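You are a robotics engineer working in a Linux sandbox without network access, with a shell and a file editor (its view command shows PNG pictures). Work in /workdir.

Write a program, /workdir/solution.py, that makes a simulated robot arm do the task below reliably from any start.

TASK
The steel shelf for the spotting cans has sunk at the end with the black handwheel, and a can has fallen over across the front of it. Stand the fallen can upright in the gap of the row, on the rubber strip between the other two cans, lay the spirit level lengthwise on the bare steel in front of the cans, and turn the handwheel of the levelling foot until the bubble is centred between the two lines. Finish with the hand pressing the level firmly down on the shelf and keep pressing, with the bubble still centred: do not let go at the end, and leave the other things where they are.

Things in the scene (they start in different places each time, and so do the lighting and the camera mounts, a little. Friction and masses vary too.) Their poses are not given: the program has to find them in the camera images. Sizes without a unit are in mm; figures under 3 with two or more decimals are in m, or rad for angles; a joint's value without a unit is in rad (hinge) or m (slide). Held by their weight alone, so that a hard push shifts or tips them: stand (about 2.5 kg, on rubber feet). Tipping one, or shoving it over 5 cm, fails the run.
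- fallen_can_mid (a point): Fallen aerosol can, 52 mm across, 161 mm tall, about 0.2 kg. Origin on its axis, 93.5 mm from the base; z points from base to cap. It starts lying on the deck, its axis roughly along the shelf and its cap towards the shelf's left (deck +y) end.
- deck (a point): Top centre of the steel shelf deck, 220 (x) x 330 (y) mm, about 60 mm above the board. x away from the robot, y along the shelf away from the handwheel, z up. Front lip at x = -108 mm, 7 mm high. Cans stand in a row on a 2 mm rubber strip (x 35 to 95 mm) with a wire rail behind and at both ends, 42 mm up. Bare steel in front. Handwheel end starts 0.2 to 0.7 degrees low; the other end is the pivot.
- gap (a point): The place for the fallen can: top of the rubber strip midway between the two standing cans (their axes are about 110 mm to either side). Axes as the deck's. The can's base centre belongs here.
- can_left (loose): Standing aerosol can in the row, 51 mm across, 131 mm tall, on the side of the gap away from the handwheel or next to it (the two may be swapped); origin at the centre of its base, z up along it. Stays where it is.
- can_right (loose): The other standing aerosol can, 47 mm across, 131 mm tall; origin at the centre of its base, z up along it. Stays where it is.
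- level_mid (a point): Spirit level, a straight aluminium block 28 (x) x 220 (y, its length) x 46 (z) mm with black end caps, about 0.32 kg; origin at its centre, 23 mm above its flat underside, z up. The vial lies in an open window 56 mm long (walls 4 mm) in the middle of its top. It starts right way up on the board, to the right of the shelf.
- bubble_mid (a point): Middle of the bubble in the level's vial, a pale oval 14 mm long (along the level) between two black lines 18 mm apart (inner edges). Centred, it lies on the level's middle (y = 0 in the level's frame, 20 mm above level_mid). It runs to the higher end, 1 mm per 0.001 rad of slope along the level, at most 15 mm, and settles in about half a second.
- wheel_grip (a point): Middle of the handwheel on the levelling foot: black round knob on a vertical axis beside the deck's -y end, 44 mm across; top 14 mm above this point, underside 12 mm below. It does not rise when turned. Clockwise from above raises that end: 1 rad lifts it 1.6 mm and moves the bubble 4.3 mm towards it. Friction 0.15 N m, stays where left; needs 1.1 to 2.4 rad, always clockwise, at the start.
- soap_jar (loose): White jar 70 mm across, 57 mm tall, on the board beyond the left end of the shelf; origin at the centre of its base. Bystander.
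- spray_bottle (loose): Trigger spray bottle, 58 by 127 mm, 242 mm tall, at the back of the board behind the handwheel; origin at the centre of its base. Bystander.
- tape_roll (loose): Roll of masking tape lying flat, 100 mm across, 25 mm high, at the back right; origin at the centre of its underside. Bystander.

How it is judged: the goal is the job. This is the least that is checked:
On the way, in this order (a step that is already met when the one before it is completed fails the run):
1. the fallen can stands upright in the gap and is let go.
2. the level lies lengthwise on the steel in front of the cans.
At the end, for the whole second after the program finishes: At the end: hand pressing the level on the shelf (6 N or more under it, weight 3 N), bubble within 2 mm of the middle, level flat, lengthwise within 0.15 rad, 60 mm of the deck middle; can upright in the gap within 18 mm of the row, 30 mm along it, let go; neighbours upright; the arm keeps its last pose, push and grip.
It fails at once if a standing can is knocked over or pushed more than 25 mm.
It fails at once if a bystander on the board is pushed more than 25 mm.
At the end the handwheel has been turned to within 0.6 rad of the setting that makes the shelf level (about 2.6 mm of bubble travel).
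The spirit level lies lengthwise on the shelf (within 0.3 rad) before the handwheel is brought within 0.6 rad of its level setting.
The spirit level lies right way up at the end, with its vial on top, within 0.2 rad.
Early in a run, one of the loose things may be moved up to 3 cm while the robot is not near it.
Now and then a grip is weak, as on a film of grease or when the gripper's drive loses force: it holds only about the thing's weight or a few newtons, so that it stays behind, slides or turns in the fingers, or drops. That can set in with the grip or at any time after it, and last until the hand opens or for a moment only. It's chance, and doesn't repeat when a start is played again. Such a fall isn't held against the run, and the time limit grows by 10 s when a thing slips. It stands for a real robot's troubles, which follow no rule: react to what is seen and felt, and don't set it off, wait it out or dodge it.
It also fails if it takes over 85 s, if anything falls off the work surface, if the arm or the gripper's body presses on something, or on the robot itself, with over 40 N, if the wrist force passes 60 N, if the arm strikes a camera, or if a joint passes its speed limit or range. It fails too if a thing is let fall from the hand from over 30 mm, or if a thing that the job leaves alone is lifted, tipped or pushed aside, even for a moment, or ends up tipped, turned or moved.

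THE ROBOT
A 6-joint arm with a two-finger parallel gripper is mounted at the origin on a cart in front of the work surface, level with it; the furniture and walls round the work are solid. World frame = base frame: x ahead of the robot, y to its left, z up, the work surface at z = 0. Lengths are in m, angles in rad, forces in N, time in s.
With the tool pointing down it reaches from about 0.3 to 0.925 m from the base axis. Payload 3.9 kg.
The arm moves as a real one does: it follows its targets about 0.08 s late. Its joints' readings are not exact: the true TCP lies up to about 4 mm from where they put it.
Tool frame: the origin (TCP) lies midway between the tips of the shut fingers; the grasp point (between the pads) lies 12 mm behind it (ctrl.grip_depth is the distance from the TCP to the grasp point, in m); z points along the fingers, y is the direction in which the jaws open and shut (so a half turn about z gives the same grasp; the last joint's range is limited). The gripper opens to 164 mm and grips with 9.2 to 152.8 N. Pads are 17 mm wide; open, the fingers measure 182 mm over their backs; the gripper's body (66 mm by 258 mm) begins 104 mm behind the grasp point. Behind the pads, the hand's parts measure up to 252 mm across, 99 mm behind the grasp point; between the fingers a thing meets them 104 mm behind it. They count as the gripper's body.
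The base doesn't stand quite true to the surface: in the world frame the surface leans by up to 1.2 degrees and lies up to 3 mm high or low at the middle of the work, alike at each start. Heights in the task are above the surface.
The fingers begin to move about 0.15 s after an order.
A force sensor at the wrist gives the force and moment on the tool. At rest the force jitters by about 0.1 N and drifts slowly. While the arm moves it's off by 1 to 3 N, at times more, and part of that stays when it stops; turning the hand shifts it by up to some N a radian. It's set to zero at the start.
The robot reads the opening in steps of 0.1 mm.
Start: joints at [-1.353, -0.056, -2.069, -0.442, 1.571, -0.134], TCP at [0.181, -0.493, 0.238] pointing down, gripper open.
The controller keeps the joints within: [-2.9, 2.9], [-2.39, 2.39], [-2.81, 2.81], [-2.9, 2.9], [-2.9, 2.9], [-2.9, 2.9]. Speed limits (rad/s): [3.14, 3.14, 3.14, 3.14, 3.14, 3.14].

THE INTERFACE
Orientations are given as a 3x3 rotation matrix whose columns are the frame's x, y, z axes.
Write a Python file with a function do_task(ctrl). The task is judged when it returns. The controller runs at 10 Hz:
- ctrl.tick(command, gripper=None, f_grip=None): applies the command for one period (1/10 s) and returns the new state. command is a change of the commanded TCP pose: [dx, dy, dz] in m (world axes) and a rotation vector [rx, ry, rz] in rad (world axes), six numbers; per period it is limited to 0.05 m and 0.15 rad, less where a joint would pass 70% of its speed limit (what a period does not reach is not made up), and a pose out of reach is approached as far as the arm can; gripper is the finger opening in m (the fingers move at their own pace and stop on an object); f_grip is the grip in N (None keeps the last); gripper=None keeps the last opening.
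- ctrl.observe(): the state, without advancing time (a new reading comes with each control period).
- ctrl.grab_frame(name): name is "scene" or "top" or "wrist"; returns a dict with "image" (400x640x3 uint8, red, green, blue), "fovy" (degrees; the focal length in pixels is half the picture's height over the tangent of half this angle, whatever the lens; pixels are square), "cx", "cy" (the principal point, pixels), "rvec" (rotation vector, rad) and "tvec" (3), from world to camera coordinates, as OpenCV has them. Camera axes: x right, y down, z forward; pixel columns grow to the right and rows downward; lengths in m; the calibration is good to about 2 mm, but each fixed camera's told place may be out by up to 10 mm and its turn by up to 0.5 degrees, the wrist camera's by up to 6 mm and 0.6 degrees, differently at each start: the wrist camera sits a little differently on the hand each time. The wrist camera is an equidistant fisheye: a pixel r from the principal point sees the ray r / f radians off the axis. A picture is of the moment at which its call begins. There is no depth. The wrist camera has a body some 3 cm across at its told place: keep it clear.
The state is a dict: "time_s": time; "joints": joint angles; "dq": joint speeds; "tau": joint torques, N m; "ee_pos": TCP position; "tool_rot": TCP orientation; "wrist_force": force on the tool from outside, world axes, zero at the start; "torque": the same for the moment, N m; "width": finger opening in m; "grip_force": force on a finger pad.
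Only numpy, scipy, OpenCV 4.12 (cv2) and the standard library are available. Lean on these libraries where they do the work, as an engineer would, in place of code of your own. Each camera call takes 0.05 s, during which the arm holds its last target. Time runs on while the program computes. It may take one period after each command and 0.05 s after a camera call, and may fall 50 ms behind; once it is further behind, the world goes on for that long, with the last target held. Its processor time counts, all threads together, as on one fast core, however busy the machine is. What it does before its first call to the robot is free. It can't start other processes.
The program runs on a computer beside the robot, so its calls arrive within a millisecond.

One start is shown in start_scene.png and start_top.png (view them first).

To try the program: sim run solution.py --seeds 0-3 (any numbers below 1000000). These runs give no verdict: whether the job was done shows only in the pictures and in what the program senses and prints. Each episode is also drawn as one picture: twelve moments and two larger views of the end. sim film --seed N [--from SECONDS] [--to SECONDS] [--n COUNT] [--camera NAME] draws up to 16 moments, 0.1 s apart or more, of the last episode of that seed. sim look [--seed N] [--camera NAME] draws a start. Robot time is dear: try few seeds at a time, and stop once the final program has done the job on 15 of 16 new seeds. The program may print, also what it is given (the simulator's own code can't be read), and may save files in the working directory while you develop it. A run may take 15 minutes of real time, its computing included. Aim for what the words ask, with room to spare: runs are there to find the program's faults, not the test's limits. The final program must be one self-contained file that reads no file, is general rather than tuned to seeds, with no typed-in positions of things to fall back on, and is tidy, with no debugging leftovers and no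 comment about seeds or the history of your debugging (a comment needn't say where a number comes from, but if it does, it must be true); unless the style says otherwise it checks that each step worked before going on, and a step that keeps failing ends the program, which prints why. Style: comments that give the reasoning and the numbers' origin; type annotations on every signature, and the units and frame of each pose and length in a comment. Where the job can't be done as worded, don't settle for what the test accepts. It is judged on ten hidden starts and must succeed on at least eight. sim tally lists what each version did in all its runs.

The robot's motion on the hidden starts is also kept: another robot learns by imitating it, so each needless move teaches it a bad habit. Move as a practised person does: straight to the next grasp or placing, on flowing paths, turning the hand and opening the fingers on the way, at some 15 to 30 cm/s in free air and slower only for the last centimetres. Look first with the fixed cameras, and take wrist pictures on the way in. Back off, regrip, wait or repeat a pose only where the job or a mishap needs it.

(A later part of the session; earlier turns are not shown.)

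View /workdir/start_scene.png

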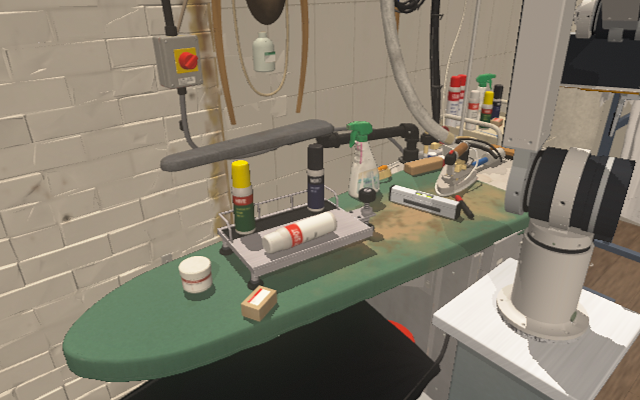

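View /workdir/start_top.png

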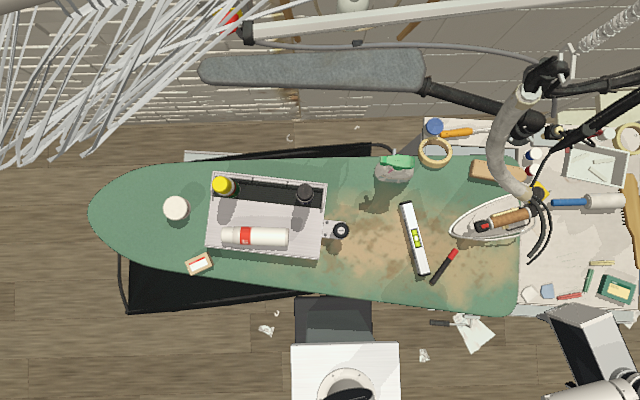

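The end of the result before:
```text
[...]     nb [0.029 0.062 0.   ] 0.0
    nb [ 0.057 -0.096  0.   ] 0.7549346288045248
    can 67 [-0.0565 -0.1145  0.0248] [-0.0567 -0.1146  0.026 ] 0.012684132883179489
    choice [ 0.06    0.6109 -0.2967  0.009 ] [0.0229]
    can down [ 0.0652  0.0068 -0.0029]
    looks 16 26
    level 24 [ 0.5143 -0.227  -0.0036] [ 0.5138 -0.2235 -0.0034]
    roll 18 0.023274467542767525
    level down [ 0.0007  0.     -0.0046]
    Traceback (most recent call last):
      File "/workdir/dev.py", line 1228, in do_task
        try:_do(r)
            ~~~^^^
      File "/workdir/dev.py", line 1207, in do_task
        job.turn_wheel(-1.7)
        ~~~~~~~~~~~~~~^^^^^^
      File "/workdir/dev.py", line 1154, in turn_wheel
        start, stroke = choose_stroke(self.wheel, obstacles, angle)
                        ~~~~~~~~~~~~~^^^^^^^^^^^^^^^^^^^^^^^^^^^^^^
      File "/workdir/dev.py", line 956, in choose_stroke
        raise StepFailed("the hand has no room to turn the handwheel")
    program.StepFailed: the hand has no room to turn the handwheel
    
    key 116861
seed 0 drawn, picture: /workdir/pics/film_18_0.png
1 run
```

View /workdir/pics/film_18_0.png

```bash
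cd /workdir; wc -l p_*.py; cat > lg.py <<'E'
import pickle,sys,numpy as np,cv2
np.set_printoptions(precision=1,suppress=True,linewidth=200)
r=pickle.load(open(f'data/run{sys.argv[1]}.pkl','rb'));a,b=float(sys.argv[2]),float(sys.argv[3])
for s in r['log']:
    if a<=s['time_s']<=b:print('%5.2f'%s['time_s'],s['ee_pos']*1e3,'v%3.0f w%.2f'%(np.linalg.norm(s['cmd'][:3])*1e4,np.linalg.norm(s['cmd'][3:])*10),s['wrist_force'],s['torque']*100,'%.1f %.0f'%(s['width']*1e3,s['grip_force']))
w=[f['image'].copy() for n,s,f in r['fr'] if n=='wrist'][1:]
print([(n,round(s['time_s'],2)) for n,s,f in r['fr']])
while len(w)%3:w.append(w[0]*0)
cv2.imwrite('pics/a.png',np.vstack([np.hstack(w[i:i+3])[:290] for i in range(0,len(w),3)])[...,::-1])
E
python3 lg.py 116861 0 20
```

View /workdir/pics/a.png

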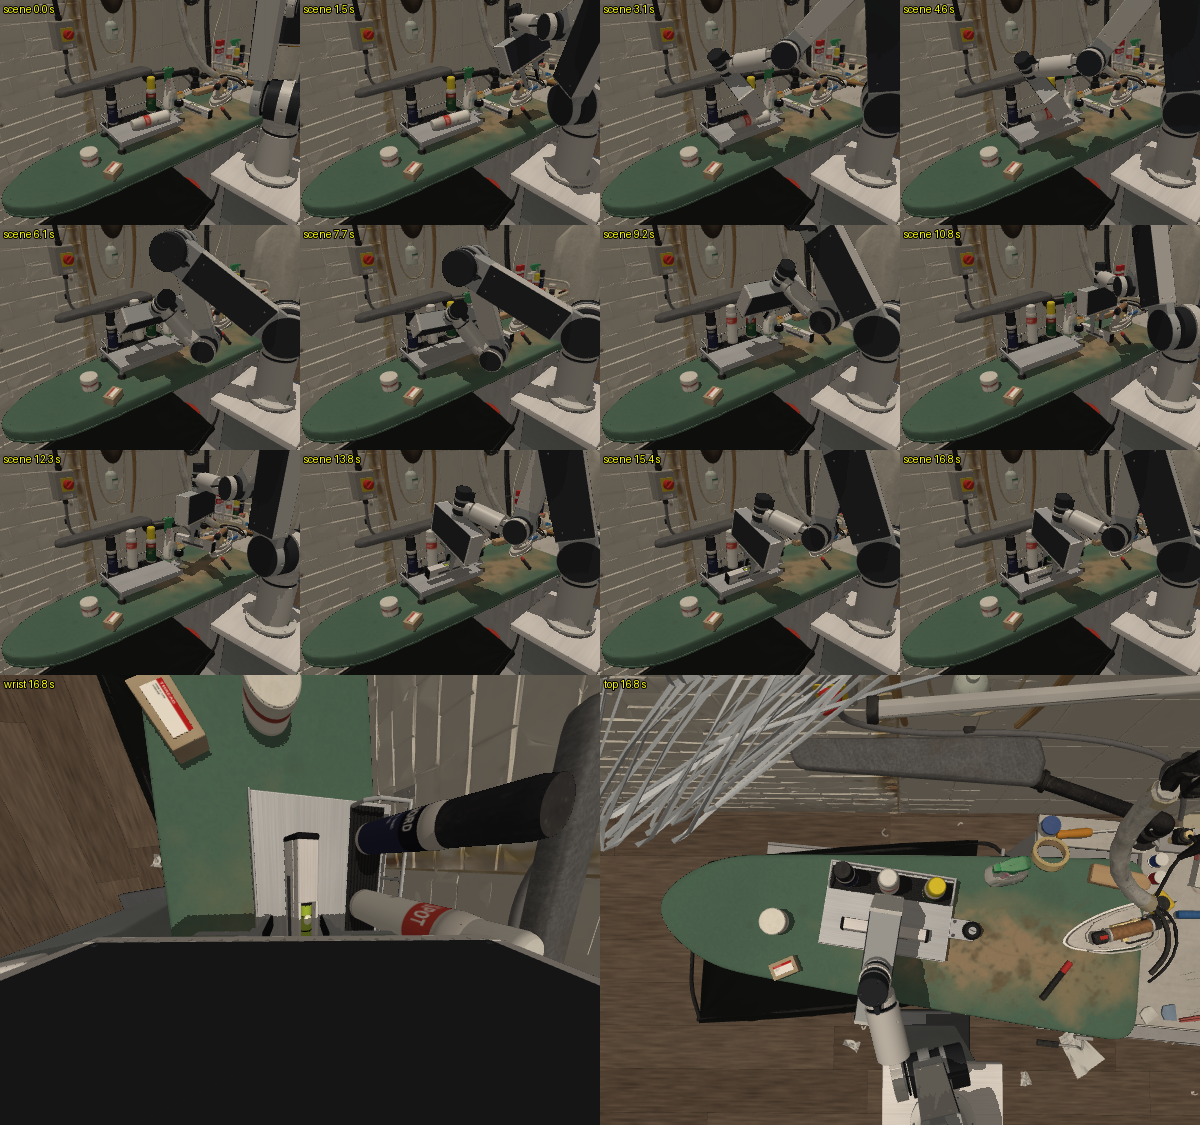

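```text
  144 p_arm.py
  157 p_col.py
  133 p_head.py
  344 p_job.py
  430 p_vis.py
 1208 total
 0.20 [ 181.3 -492.5  239. ] v 28 w0.10 [-0.7 -0.4  0.3] [-6.4  2.5 -0.5] 164.0 0
 0.30 [ 183.1 -488.8  238.6] v 83 w0.30 [-1.  -0.9  0.5] [-10.1   5.4  -1. ] 160.9 0
 0.40 [ 187.4 -479.7  237.1] v136 w0.49 [-1.3 -0.7  0.6] [-6.8  2.7 -0.2] 147.9 0
 0.50 [ 194.2 -466.1  235. ] v189 w0.68 [-0.9 -0.7  0.4] [-3.8 -3.   0.3] 133.2 0
 0.60 [ 203.2 -447.9  232.4] v242 w0.87 [-1.7 -1.   0.1] [-1.7 -6.9  0.4] 118.3 0
 0.70 [ 214.2 -425.7  229.3] v272 w0.98 [-2.  -0.6  0.1] [  7.2 -14.4   1.1] 103.5 0
 0.80 [ 226.1 -401.5  225.9] v272 w0.98 [-1.8  0.2 -0.6] [ 18.4 -21.9   0.9] 88.6 0
 0.90 [ 238.  -377.2  222.4] v272 w0.98 [-2.1 -0.7 -0.5] [ 25.4 -26.7   1.2] 73.8 0
 1.00 [ 249.9 -352.9  219. ] v272 w0.98 [-1.6 -0.1 -0.9] [ 32.1 -29.4   1.4] 68.7 0
 1.10 [ 261.7 -328.7  215.5] v272 w0.98 [-2.1 -0.4 -0.5] [ 38.1 -32.4   1.6] 68.0 0
 1.20 [ 273.6 -304.4  212.1] v272 w0.98 [-1.7  0.3 -0.7] [ 46.2 -34.5   1.4] 68.0 0
 1.30 [ 285.6 -280.4  208.8] v272 w0.98 [-3.8 -1.  -0.5] [ 51.7 -35.7   1.9] 68.0 0
 1.40 [ 297.6 -256.2  205.5] v272 w0.98 [-3.   0.2 -0.7] [ 60.4 -36.    1.8] 68.0 0
 1.50 [ 309.5 -231.9  202.1] v272 w0.98 [-3.3 -0.3 -0.3] [ 69.3 -33.8   0.8] 68.0 0
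 1.60 [ 321.4 -207.7  199.1] v272 w0.98 [-3.6 -0.7  0.1] [ 74.1 -34.6   1.6] 68.0 0
 1.70 [ 333.  -183.4  195.4] v272 w0.98 [-3.5 -1.9  0.2] [ 78.  -34.5   3.4] 68.0 0
 1.80 [ 344.1 -158.8  191.1] v272 w0.98 [-4.8 -1.7 -0.5] [ 88.2 -29.8   1.1] 68.0 0
 1.90 [ 355.9 -134.7  187.7] v272 w0.98 [-3.7 -2.7  0.1] [ 93.  -27.9   1.9] 68.0 0
 2.00 [ 367.7 -110.5  184.2] v272 w0.98 [-4.3 -3.1  0.5] [ 99.7 -23.7   1.3] 68.0 0
 2.10 [379.5 -86.3 180.8] v272 w0.98 [-4.7 -3.2  1. ] [105.3 -20.3   1.1] 68.0 0
 2.20 [391.4 -62.1 177.4] v272 w0.98 [-5.6 -3.9  0.5] [110.7 -15.4   1.1] 68.0 0
 2.35 [403.9 -36.4 173.8] v272 w0.98 [-5.1 -6.6  0.9] [87.1 -3.4 -1.5] 68.0 0
 2.45 [415.1 -13.6 170.7] v272 w0.98 [-4.7 -3.8  0.4] [116.7  -4.3   0.9] 68.0 0
 2.55 [426.6  10.4 167.1] v272 w0.98 [-4.6 -4.7  0.6] [123.7   1.7   0.4] 68.0 0
 2.65 [438.4  34.6 163.4] v272 w0.98 [-3.9 -5.   1. ] [126.    8.   -0.2] 68.0 0
 2.80 [451.   60.  159.1] v268 w1.00 [-3.9 -7.7  0.8] [102.6  19.2  -5.3] 68.0 0
 2.90 [462.3  81.8 153.9] v262 w1.02 [-3.3 -6.2  2. ] [127.1  20.6   1.5] 68.0 0
 3.00 [473.  102.1 145.9] v207 w0.80 [-4.2 -6.2  2.1] [136.7  28.2   2.6] 68.0 0
 3.10 [480.5 113.9 136.8] v 85 w0.23 [-2.7 -3.1  1.4] [149.3  30.7   6.6] 68.0 0
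 3.20 [484.3 114.5 126.9] v165 w0.03 [-4.  -5.1  2.5] [133.2  38.4   1.5] 68.0 0
 3.30 [486.9 109.4 112.6] v149 w0.00 [-3.8 -6.4  0.7] [130.3  42.4  -2.5] 68.0 0
 3.40 [489.3 104.3  99.9] v111 w0.00 [-4.1 -6.7  0.9] [130.9  41.7  -1.8] 68.0 0
 3.50 [491.3 100.6  90.6] v 74 w0.00 [-3.4 -6.   0.3] [131.   40.9  -1.7] 68.0 0
 3.60 [492.6  98.2  84.7] v 39 w0.00 [-4.  -6.2  0.3] [130.5  41.4  -1. ] 68.0 0
 3.70 [493.1  96.8  81.8] v  0 w0.00 [-3.8 -6.4  0.6] [130.9  41.2  -1.6] 68.0 0
 3.80 [493.3  96.5  81.6] v  0 w0.00 [-3.6 -6.1  1.1] [128.2  39.8  -1.6] 64.8 0
 3.90 [493.4  96.3  81.6] v  0 w0.00 [-1.8 -8.7  4.5] [47.8  4.6  8.4] 51.9 1
 4.00 [493.5  96.2  81.6] v  1 w0.00 [-4.6 -4.8  3.4] [116.4  47.2  -4.6] 50.9 70
 4.10 [493.5  96.1  81.6] v  0 w0.00 [-4.4 -4.8  4.4] [106.8  43.9  -3.6] 50.9 70
 4.25 [492.6  95.7  82.2] v 47 w0.00 [-3.5 -6.2 -2.4] [177.6  50.3   0.3] 50.9 70
 4.35 [490.1  94.9  87.3] v 98 w0.00 [-3.3 -6.7 -3. ] [174.9  46.8   1.9] 50.9 70
 4.45 [486.3  94.5  97.8] v153 w0.00 [-3.3 -5.8 -3.3] [177.6  50.3  -0.6] 50.9 70
 4.55 [483.   94.8 111.8] v131 w0.30 [-3.3 -5.2 -2. ] [168.4  51.7  -2.2] 50.9 70
 4.65 [483.4  97.3 123.4] v 86 w1.18 [-3.6 -5.5 -1.6] [161.3  58.6  -2. ] 50.9 70
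 4.75 [488.  100.7 129.7] v 74 w1.29 [-4.1 -6.5 -0.8] [145.5  60.3   0.3] 50.9 70
 4.85 [493.8 104.  132.6] v 73 w1.29 [-3.9 -6.4 -2.7] [135.4  74.6  -1.8] 50.9 70
 4.95 [500.1 107.4 134.6] v 73 w1.29 [-3.6 -5.2 -2.8] [123.4  86.2  -1. ] 50.9 70
 5.05 [506.4 110.8 136.2] v 73 w1.29 [-4.1 -5.4 -3.5] [112.8 100.4  -1.6] 50.9 70
 5.15 [512.8 114.1 137.8] v 73 w1.29 [-5.3 -5.2 -4.6] [101.5 117.1  -1.7] 50.9 70
 5.25 [519.1 117.5 139.5] v 73 w1.29 [-4.  -5.8 -3.7] [ 91.3 133.5  -3.1] 50.9 70
 5.35 [525.5 120.9 141.1] v 73 w1.29 [-3.6 -4.  -3.6] [ 84.5 149.2  -2.7] 50.9 70
 5.45 [531.8 124.3 142.8] v 73 w1.29 [-4.  -3.8 -4.3] [ 77.6 165.4  -3.2] 50.9 70
 5.55 [538.2 127.3 144.5] v 73 w1.29 [-3.4 -3.5 -3.7] [ 68.5 179.9  -5.8] 50.9 70
 5.65 [544.6 130.8 146. ] v 73 w1.29 [-3.7 -2.9 -4.5] [ 69.2 196.8  -2.4] 50.9 70
 5.75 [550.3 133.7 147.2] v 73 w1.29 [-3.  -3.3 -5. ] [ 67.1 214.7  -5. ] 50.9 70
 5.85 [556.5 137.  148.8] v 73 w1.29 [-2.4 -2.7 -5.4] [ 68.1 224.6  -3.5] 50.9 70
 5.95 [563.1 140.2 150.2] v 77 w1.24 [-1.5 -2.1 -4.7] [ 69.6 238.   -3.7] 50.9 70
 6.05 [570.4 143.2 150.8] v 87 w1.07 [-2.3 -1.7 -5. ] [ 74.4 250.4  -4. ] 50.9 70
 6.15 [579.5 145.  149.1] v121 w0.61 [-2.8 -1.  -4.8] [ 80.3 260.9  -2.1] 50.9 70
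 6.25 [590.8 145.4 144.4] v149 w0.00 [-3.  -0.8 -5.7] [ 87.2 271.3   3.3] 50.9 70
 6.35 [602.5 143.8 138.6] v112 w0.00 [-1.4 -1.4 -5.3] [ 82.1 263.2  -0.7] 50.9 70
 6.45 [611.5 142.6 134. ] v 72 w0.00 [-1.2 -1.2 -5.9] [ 81.  262.9  -1.8] 50.9 70
 6.55 [617.1 141.8 131.1] v 37 w0.00 [-1.5 -1.8 -5.9] [ 81.  262.7  -2. ] 50.9 70
 6.65 [619.6 141.5 129. ] v 25 w0.00 [-0.9 -1.6 -5.3] [ 77.8 256.2  -2.8] 50.9 70
 6.75 [619.9 141.6 126.2] v 25 w0.00 [-1.4 -1.2 -5.2] [ 80.6 263.7  -2.7] 50.9 70
 6.85 [619.9 141.6 124.2] v 10 w0.00 [-1.3 -1.4 -5.5] [ 81.9 267.1  -3. ] 50.9 70
 6.95 [619.9 141.6 123.2] v 10 w0.00 [-1.8 -1.2 -5.2] [ 80.2 263.7  -2.4] 50.9 70
 7.05 [619.9 141.7 122.3] v 10 w0.00 [-1.6 -1.5 -5.2] [ 79.7 263.7  -2.3] 50.9 70
 7.15 [620.  141.7 121.4] v 10 w0.00 [-1.7 -1.2 -5.3] [ 80.7 263.5  -2.5] 50.9 70
 7.25 [620.  141.7 120.4] v 10 w0.00 [-1.7 -1.2 -5.7] [ 80.2 263.5  -3. ] 50.9 70
 7.35 [620.  141.7 119.4] v 10 w0.00 [-1.3 -1.2 -5.1] [ 79.9 263.5  -3.7] 50.9 70
 7.45 [620.  141.7 118.4] v 10 w0.00 [-1.5 -1.3 -5.3] [ 80.6 263.7  -3.3] 50.9 70
 7.55 [620.  141.7 117.4] v 10 w0.00 [-1.4 -1.2 -5.3] [ 80.2 263.3  -2.4] 50.9 70
 7.65 [620.  141.7 116.7] v 10 w0.00 [-3.2 -1.6 -1.6] [ 46.7 212.5 -21.4] 50.9 70
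 7.75 [620.1 141.7 116.6] v  7 w0.00 [-4.1 -1.4 -0.4] [ 33.7 194.1 -27.4] 50.9 70
 7.85 [620.1 141.7 116.6] v  0 w0.00 [-4.1 -1.5 -0. ] [ 32.7 191.1 -26.8] 50.9 70
 7.95 [620.1 141.7 116.4] v  0 w0.00 [-1.4 -1.2 -2.6] [ 59.6 202.8  -3.5] 54.2 0
 8.05 [620.1 141.6 116.1] v  0 w0.00 [-1.5 -1.  -2.8] [ 61.1 202.9  -3.6] 67.0 0
 8.15 [620.1 141.6 116.3] v  0 w0.00 [-1.5 -1.1 -2.5] [ 60.5 202.   -3.1] 74.9 0
 8.30 [618.7 141.8 116.4] v 52 w0.00 [-0.4 -1.6 -3.3] [ 61.7 203.6  -1.7] 75.9 0
 8.40 [612.7 143.4 118.7] v102 w0.00 [-0.9 -1.9 -2.4] [ 59.8 201.1  -4.1] 76.0 0
 8.50 [601.9 146.9 122.7] v158 w0.00 [-0.9 -1.3 -2.9] [ 60.6 201.9  -2.9] 76.0 0
 8.60 [586.4 152.1 128.2] v212 w0.00 [-0.7 -2.  -3.3] [ 61.  202.   -3.2] 76.0 0
 8.70 [570.5 155.9 134.4] v119 w0.13 [-2.9 -0.7 -2.4] [ 68.1 209.9   4.8] 76.0 0
 8.80 [559.6 150.  140.7] v213 w0.50 [-1.8  1.6 -3.9] [ 78.7 211.5  18.5] 76.0 0
 8.90 [552.  131.2 149.2] v278 w0.69 [-2.2 -0.4 -3.1] [ 65.5 197.2   9.2] 76.0 0
 9.00 [547.7 105.3 157.5] v278 w0.69 [-2.2 -1.9 -1.2] [ 49.2 179.4  -0.6] 76.0 0
 9.10 [544.9  78.1 164.2] v278 w0.70 [-2.5 -1.5 -1.8] [ 43.  166.9  -0.7] 76.0 0
 9.20 [542.2  50.9 168.6] v270 w0.69 [-1.9 -2.1 -2.2] [ 36.7 154.9  -1.3] 76.0 0
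 9.30 [539.2  24.8 170.6] v244 w0.62 [-2.2 -2.2 -1.5] [ 27.  137.8  -3.8] 72.8 0
 9.40 [535.9   0.8 170.1] v236 w0.60 [-3.6 -1.7 -0.6] [ 26.2 136.6  -2.3] 61.2 0
 9.50 [533.3 -22.8 168.2] v245 w0.62 [-3.5 -1.1 -1.2] [ 24.1 124.1   0.2] 58.4 0
 9.60 [530.8 -47.4 164.4] v267 w0.67 [-1.6 -1.8  0.1] [ 21.5 111.    0.9] 58.1 0
 9.70 [528.2 -73.4 158.4] v278 w0.68 [-2.9 -1.  -1.1] [15.2 96.8  0.6] 58.0 0
 9.80 [525.6 -99.7 150.5] v278 w0.67 [-3.3 -1.2 -0.4] [ 8.5 81.7  0.7] 58.0 0
 9.90 [ 522.9 -125.5  141. ] v278 w0.65 [-4.4 -0.9 -1. ] [ 5.6 70.2  0.8] 58.0 0
10.05 [ 520.6 -151.9  129.5] v281 w0.63 [-4.1  2.1  0.6] [30.7 54.7  7.4] 58.0 0
10.15 [ 518.3 -174.9  116.7] v285 w0.61 [-3.7 -0.2 -1. ] [ 0.5 41.8  2.5] 58.0 0
10.25 [ 516.3 -198.7  101.7] v278 w0.54 [-5.  -1.6  0.5] [-9.  27.5  2.1] 58.0 0
10.35 [ 514.5 -217.1   85.6] v180 w0.24 [-3.5 -4.3 -0.9] [-26.8  18.2   3. ] 58.0 0
10.45 [ 513.5 -225.1   70.3] v152 w0.02 [-5.9 -1.5 -2. ] [-12.3  36.4   3.4] 58.0 0
10.55 [ 514.5 -226.9   55.8] v154 w0.00 [-3.2 -2.1  0.7] [-10.9  11.9   2.9] 58.0 0
10.65 [ 514.2 -226.7   41.5] v115 w0.00 [-3.6 -2.  -0.2] [-6.7 16.6  3.5] 58.0 0
10.75 [ 514.1 -226.6   30.8] v 76 w0.00 [-4.4 -2.  -0.2] [-6.2 17.1  3.6] 58.0 0
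10.85 [ 514.1 -226.7   24.1] v 39 w0.00 [-4.3 -1.8 -0.9] [-6.2 16.4  3.8] 58.0 0
10.95 [ 514.1 -226.9   21.1] v  0 w0.00 [-4.  -1.6 -0.8] [-6.9 16.9  3.2] 58.0 0
11.05 [ 514.1 -227.1   20.9] v  0 w0.00 [-3.9 -1.5 -0.1] [-7.5 15.2  3.4] 54.8 0
11.15 [ 514.1 -227.3   20.8] v  0 w0.00 [-4.  -1.6 -0.4] [-7.2 15.1  2.9] 41.9 0
11.25 [ 514.  -227.3   20.7] v  0 w0.00 [-6.7 -4.2  4.3] [-90.4  63.8   8.3] 27.7 60
11.35 [ 514.  -227.4   20.7] v  1 w0.00 [-4.7 -0.4  1.7] [19.2 31.   4.9] 27.7 60
11.45 [ 513.3 -227.1   21.2] v 46 w0.00 [-4.3 -1.7 -4.8] [-8.4 16.9  4.1] 27.7 60
11.55 [ 512.4 -226.6   26.4] v 96 w0.00 [-4.3 -1.3 -4.8] [-5.9 22.3  3.5] 27.7 60
11.65 [ 512.8 -226.9   38. ] v150 w0.00 [-3.7 -1.6 -3.5] [-8.7 14.5  3.4] 27.7 60
11.75 [ 512.9 -226.9   52.3] v124 w0.04 [-3.5 -3.2 -2.4] [-18.9  11.5   3. ] 27.7 60
11.85 [ 510.2 -222.3   67.5] v243 w0.27 [-3.2 -4.7 -3.4] [-40.1   0.5   1.8] 27.7 60
11.95 [ 503.1 -208.4   86.3] v274 w0.35 [-2.  -3.3 -3.6] [-17.8   9.3   2.2] 27.7 60
12.05 [ 493.5 -190.6  104.7] v274 w0.36 [-4.  -1.7 -3.9] [-6.2 18.1  3.5] 27.7 60
12.15 [ 483.4 -171.9  122.1] v274 w0.38 [-3.1 -2.3 -3.4] [-3.4 20.7  3.2] 27.7 60
12.25 [ 473.5 -152.4  138.7] v274 w0.46 [-4.  -1.3 -3.2] [-4.  25.7  3.4] 27.7 60
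12.35 [ 464.3 -131.8  154.2] v274 w0.56 [-3.6 -1.9 -3.5] [-1.9 29.1  3.2] 27.7 60
12.45 [ 456.1 -109.6  168.1] v274 w0.68 [-5.7 -2.6 -2.1] [-1.2 32.5  3.5] 27.7 60
12.55 [449.3 -85.9 179.9] v274 w0.82 [-4.7 -2.1 -2.2] [ 1.8 36.8  2.8] 27.7 60
12.65 [444.3 -60.7 189.1] v274 w0.97 [-4.4 -3.  -2.5] [ 3.4 42.6  2.5] 27.7 60
12.75 [441.  -34.1 194.5] v274 w1.11 [-6.  -4.1 -2.4] [ 7.7 53.6  2.4] 27.7 60
12.85 [440.7  -7.  196.4] v274 w1.22 [-5.4 -3.9 -2.7] [ 9.  57.2  2.5] 27.7 60
12.95 [443.1  19.9 194.8] v268 w1.27 [-4.6 -4.9 -2.2] [12.8 64.4  2.8] 27.7 60
13.05 [447.6  45.4 189.3] v261 w1.27 [-4.3 -5.1 -3. ] [14.3 74.3  3. ] 27.7 60
13.15 [453.9  69.2 180.7] v260 w1.27 [-3.2 -5.5 -3.6] [11.8 82.2  3.4] 27.7 60
13.25 [461.7  91.7 169.8] v263 w1.27 [-3.6 -5.2 -3.5] [ 7.3 91.2  1.3] 27.7 60
13.35 [470.2 113.  157.4] v257 w1.21 [-2.4 -6.  -3.4] [ 3.3 98.1  1.7] 27.7 60
13.45 [478.2 132.4 144.5] v223 w0.99 [-3.3 -4.9 -2.6] [  4.6 105.9   3.4] 27.7 60
13.55 [484.4 146.5 132.7] v128 w0.45 [-3.1 -4.7 -4.5] [ 12.7 111.5   7.9] 27.7 60
13.65 [488.5 152.4 123.2] v 93 w0.03 [-3.2 -5.6 -4.3] [  5.3 113.    6.5] 27.7 60
13.75 [491.6 153.3 114. ] v108 w0.00 [-3.1 -6.5 -3.3] [-10.5 111.2  -0.7] 27.7 60
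13.85 [494.  153.6 104.9] v 69 w0.00 [-3.  -6.7 -4.2] [ -9.6 114.6   0.1] 27.7 60
13.95 [495.4 153.5  98.8] v 34 w0.00 [-3.5 -6.8 -4.3] [-10.  117.6  -0.7] 27.7 60
14.05 [496.3 153.5  95.7] v 25 w0.00 [-3.2 -6.5 -4.1] [-10.4 116.1  -0.7] 27.7 60
14.15 [496.7 153.6  93.4] v 25 w0.00 [-3.  -6.2 -3.7] [-10.1 113.9   0.1] 27.7 60
14.25 [496.5 153.6  91.2] v 10 w0.00 [-3.  -6.8 -4. ] [-10.2 117.4  -0.2] 27.7 60
14.35 [496.4 153.6  90. ] v 10 w0.00 [-2.9 -6.8 -3.8] [ -9.8 115.3  -0.3] 27.7 60
14.45 [496.3 153.6  88.9] v 10 w0.00 [-3.1 -6.9 -3.8] [-11.6 114.9  -0.2] 27.7 60
14.55 [496.3 153.6  87.9] v 10 w0.00 [-3.  -6.8 -3.8] [-10.9 114.8   0.1] 27.7 60
14.65 [496.2 153.6  86.8] v 10 w0.00 [-3.  -6.9 -3.9] [-10.6 114.4  -1.2] 27.7 60
14.75 [496.2 153.6  85.8] v 10 w0.00 [-3.1 -6.9 -3.8] [-10.6 115.1  -0.8] 27.7 60
14.85 [496.2 153.6  84.8] v 10 w0.00 [-3.  -6.9 -3.9] [-10.4 114.7  -0.8] 27.7 60
14.95 [496.3 153.7  83.9] v 10 w0.00 [-3.2 -6.5 -2.1] [-21.3 106.6   0.1] 27.7 60
15.05 [496.6 153.7  83.3] v 10 w0.00 [-4.6 -6.7  3.9] [-53.  105.8  -5.9] 27.7 60
15.15 [496.9 153.8  83.3] v  7 w0.00 [-5.1 -7.3  5.7] [-75.3  96.7 -11.1] 27.7 60
15.25 [496.9 153.8  83.3] v  0 w0.00 [-2.9 -6.9  4.2] [-63.2  54.6  -5.2] 27.7 60
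15.35 [496.5 153.7  82.9] v  0 w0.00 [-3.  -7.1 -0.8] [-13.2  87.3  -0.5] 31.0 0
15.45 [496.2 153.6  82.4] v  0 w0.00 [-2.9 -6.6 -0.8] [-13.3  86.6  -0.2] 43.8 0
15.55 [496.2 153.6  82.5] v  0 w0.00 [-3.1 -7.1 -0.9] [-14.  87.   0.] 58.4 0
[('wrist', 0.0), ('top', 0.05), ('wrist', 2.2), ('wrist', 2.65), ('top', 4.1), ('top', 8.15), ('wrist', 9.9)]
```

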